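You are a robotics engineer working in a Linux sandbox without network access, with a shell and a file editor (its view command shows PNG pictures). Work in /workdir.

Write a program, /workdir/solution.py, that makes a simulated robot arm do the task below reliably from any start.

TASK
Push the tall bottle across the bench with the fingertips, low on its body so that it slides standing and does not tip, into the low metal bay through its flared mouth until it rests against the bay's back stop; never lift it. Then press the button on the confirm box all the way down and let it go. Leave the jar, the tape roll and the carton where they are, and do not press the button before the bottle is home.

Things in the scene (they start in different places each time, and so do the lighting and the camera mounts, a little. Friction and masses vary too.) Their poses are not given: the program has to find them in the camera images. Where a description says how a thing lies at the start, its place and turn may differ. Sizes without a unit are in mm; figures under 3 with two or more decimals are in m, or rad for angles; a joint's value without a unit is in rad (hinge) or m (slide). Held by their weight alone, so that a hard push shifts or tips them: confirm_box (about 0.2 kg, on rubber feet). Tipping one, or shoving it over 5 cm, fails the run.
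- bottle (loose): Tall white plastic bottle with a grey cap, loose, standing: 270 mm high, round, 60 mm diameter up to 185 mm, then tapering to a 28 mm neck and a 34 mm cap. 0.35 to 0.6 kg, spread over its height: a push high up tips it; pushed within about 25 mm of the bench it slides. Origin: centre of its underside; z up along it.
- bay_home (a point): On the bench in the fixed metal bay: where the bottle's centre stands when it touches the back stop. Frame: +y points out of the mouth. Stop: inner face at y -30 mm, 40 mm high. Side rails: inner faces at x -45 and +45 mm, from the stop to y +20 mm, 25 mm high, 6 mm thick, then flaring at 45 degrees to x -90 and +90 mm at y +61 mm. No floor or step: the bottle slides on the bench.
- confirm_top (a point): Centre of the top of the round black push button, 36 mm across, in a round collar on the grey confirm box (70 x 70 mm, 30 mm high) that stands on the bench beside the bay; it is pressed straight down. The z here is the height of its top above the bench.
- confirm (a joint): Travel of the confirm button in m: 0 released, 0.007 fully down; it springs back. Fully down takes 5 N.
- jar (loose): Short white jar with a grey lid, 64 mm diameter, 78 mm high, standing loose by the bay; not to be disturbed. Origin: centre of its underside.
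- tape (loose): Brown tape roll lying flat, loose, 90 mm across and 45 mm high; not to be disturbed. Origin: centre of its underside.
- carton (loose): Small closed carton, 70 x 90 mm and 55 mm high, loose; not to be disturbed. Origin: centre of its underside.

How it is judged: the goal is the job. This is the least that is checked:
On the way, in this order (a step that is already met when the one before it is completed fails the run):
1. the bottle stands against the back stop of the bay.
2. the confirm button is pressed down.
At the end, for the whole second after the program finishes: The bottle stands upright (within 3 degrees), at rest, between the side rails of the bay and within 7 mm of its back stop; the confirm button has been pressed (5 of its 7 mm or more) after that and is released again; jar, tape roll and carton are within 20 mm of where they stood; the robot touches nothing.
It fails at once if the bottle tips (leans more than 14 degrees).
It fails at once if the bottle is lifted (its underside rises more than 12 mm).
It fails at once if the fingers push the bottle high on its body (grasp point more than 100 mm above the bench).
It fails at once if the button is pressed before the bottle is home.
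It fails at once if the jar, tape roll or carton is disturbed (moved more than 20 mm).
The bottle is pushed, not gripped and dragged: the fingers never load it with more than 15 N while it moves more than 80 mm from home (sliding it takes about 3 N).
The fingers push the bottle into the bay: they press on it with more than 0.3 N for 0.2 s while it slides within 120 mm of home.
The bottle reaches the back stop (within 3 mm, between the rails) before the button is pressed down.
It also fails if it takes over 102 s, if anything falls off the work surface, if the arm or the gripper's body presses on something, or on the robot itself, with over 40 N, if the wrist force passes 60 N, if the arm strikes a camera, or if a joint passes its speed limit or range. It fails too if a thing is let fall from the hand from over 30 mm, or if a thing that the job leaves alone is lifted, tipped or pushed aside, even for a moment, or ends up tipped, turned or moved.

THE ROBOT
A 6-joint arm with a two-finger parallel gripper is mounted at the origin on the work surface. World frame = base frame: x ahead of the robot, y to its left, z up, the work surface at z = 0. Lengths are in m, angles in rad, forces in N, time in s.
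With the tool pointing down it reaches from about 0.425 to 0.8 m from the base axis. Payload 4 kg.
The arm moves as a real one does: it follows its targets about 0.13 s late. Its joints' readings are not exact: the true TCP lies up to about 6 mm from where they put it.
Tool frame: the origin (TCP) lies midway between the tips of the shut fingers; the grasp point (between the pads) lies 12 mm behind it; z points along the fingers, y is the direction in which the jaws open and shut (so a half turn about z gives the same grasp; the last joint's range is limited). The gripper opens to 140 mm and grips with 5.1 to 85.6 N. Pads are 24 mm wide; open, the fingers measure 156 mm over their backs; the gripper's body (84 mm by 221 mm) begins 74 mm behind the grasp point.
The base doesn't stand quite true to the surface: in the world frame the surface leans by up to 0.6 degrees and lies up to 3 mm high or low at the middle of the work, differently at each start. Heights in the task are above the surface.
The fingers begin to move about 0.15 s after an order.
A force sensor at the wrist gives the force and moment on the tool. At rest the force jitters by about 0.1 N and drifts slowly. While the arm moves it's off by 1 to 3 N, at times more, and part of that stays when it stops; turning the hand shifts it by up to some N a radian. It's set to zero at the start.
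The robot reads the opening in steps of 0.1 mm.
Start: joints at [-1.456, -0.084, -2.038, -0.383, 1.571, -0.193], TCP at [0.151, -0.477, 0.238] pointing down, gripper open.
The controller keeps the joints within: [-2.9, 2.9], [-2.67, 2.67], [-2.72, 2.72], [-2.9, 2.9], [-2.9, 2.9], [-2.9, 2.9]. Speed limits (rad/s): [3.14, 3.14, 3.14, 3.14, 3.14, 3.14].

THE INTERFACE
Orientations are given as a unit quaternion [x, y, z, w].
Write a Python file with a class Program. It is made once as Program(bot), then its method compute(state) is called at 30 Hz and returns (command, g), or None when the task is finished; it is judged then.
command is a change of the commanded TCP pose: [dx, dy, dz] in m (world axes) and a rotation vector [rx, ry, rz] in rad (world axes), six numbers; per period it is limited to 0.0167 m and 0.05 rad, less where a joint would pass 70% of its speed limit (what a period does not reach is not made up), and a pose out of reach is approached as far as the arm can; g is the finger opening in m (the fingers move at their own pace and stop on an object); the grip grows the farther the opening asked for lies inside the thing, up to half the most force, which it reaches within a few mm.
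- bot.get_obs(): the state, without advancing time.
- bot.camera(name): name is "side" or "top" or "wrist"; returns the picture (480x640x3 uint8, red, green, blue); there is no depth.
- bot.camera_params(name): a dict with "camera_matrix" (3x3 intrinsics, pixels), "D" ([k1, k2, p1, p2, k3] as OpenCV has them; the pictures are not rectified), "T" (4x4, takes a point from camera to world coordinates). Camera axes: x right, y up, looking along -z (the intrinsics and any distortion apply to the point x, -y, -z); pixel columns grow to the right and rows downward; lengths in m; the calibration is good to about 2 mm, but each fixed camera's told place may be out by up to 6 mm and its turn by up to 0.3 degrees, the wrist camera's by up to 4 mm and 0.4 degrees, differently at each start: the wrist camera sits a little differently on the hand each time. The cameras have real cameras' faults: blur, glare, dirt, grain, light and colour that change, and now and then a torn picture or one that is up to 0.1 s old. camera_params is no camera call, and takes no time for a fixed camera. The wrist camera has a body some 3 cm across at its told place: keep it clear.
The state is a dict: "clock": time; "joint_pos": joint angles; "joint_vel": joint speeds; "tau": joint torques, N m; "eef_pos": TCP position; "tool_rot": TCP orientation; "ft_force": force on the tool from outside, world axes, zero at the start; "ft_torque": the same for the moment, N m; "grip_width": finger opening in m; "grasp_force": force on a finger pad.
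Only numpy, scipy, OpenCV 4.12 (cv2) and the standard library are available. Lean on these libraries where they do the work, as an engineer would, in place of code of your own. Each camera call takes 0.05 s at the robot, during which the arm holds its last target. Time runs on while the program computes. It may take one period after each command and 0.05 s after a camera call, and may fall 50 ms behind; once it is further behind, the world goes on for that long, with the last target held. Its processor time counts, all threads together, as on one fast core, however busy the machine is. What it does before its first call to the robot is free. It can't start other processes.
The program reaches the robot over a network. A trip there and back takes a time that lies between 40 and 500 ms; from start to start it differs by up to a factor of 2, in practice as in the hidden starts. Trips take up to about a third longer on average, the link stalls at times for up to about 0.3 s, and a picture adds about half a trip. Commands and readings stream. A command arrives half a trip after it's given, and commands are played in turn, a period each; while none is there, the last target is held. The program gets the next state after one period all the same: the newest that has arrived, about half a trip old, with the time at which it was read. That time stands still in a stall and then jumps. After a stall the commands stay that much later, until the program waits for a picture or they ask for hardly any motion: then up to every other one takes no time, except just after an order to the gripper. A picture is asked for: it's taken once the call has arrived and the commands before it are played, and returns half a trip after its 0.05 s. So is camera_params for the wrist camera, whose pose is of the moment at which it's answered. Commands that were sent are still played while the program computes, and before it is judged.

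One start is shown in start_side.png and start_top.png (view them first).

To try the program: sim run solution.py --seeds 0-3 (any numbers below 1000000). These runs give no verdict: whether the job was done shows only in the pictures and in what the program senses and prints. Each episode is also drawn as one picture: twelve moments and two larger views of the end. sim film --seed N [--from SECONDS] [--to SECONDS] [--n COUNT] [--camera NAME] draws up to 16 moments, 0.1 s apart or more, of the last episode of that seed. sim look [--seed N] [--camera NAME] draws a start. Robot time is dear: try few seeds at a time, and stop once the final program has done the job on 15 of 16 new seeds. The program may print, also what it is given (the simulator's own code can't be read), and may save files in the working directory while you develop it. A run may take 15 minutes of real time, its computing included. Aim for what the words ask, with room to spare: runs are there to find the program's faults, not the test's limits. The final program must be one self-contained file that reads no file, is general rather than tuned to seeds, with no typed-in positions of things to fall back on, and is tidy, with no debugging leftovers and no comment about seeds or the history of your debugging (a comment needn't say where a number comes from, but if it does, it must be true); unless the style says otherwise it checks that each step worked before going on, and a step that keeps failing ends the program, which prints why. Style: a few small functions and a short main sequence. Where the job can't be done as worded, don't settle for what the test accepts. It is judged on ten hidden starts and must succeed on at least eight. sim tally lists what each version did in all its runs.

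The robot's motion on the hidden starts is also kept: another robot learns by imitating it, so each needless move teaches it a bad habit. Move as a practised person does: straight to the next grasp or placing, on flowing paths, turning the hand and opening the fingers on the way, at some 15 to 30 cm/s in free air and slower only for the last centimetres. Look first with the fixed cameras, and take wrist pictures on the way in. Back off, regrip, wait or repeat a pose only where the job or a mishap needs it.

View /workdir/start_side.png

View /workdir/start_top.png

```bash
cd /workdir; ls -la; sim --help; sim run --help; sim look --help; sim film --help; nproc; python3 -c "import cv2,scipy,numpy;print(cv2.__version__,scipy.__version__,numpy.__version__)"
```

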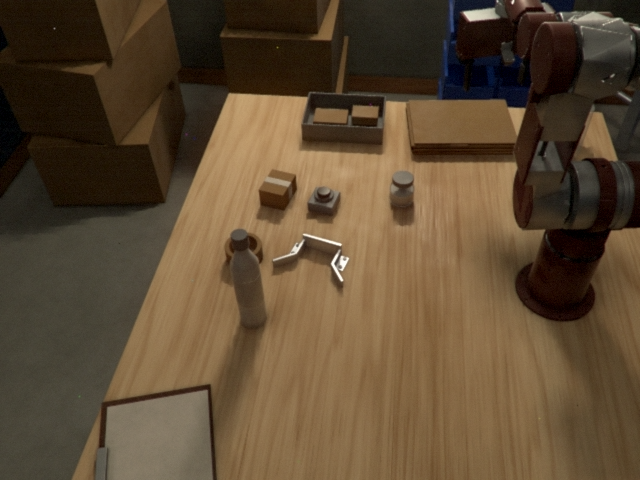

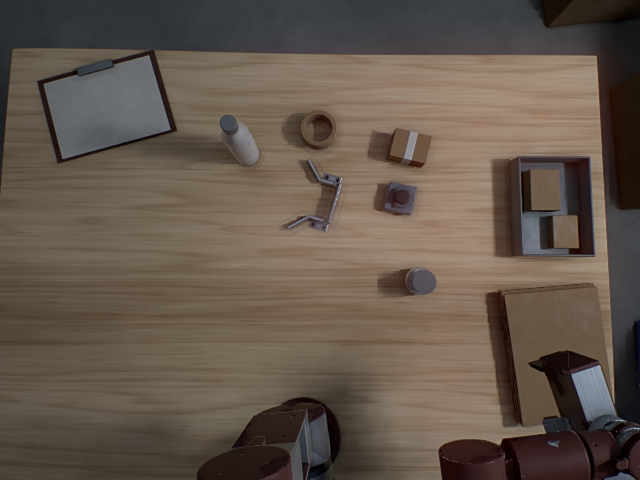

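```text
total 668
drwxr-xr-x  3 agent agent   4096 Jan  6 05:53 .
drwxr-xr-x 23 root  root    4096 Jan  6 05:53 ..
drwxr-xr-x  2 agent agent   4096 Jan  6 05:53 pics
-rw-r--r--  1 agent agent 401509 Jan  1  1970 start_side.png
-rw-r--r--  1 agent agent 265200 Jan  1  1970 start_top.png
usage: sim [-h] {run,look,film,tally} ...

positional arguments:
  {run,look,film,tally}

options:
  -h, --help            show this help message and exit
usage: sim run [-h] [--seeds SEEDS] [--film] program

positional arguments:
  program

options:
  -h, --help     show this help message and exit
  --seeds SEEDS
  --film
usage: sim look [-h] [--seed SEED] [--camera CAMERA]

options:
  -h, --help       show this help message and exit
  --seed SEED
  --camera CAMERA
usage: sim film [-h] [--seed SEED] [--from START] [--to STOP] [--n N]
                [--camera CAMERA]

options:
  -h, --help       show this help message and exit
  --seed SEED
  --from START
  --to STOP
  --n N
  --camera CAMERA
4
4.12.0 1.16.1 2.3.5
```

```bash
cd /workdir; for s in 1 2 3 4 5 6; do sim look --seed $s --camera top; done; sim look --seed 1 --camera wrist; sim look --seed 1;  ls pics; sim tally
```

```text
picture: /workdir/pics/look_1.png
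picture: /workdir/pics/look_2.png
picture: /workdir/pics/look_3.png
picture: /workdir/pics/look_4.png
picture: /workdir/pics/look_5.png
picture: /workdir/pics/look_6.png
picture: /workdir/pics/look_7.png
picture: /workdir/pics/look_8.png
look_1.png
look_2.png
look_3.png
look_4.png
look_5.png
look_6.png
look_7.png
look_8.png
no runs yet
```

```bash
cd /workdir; python3 -c "
import cv2,numpy as np
im=[cv2.imread(f'pics/look_{i}.png') for i in range(1,9)]
print([i.shape for i in im])
cv2.imwrite('m.png',np.vstack([np.hstack(im[0:3]),np.hstack(im[3:6])]))
"
```

View /workdir/m.png

View /workdir/pics/look_7.png

```text
[(480, 640, 3), (480, 640, 3), (480, 640, 3), (480, 640, 3), (480, 640, 3), (480, 640, 3), (480, 640, 3), (480, 640, 3)]
```

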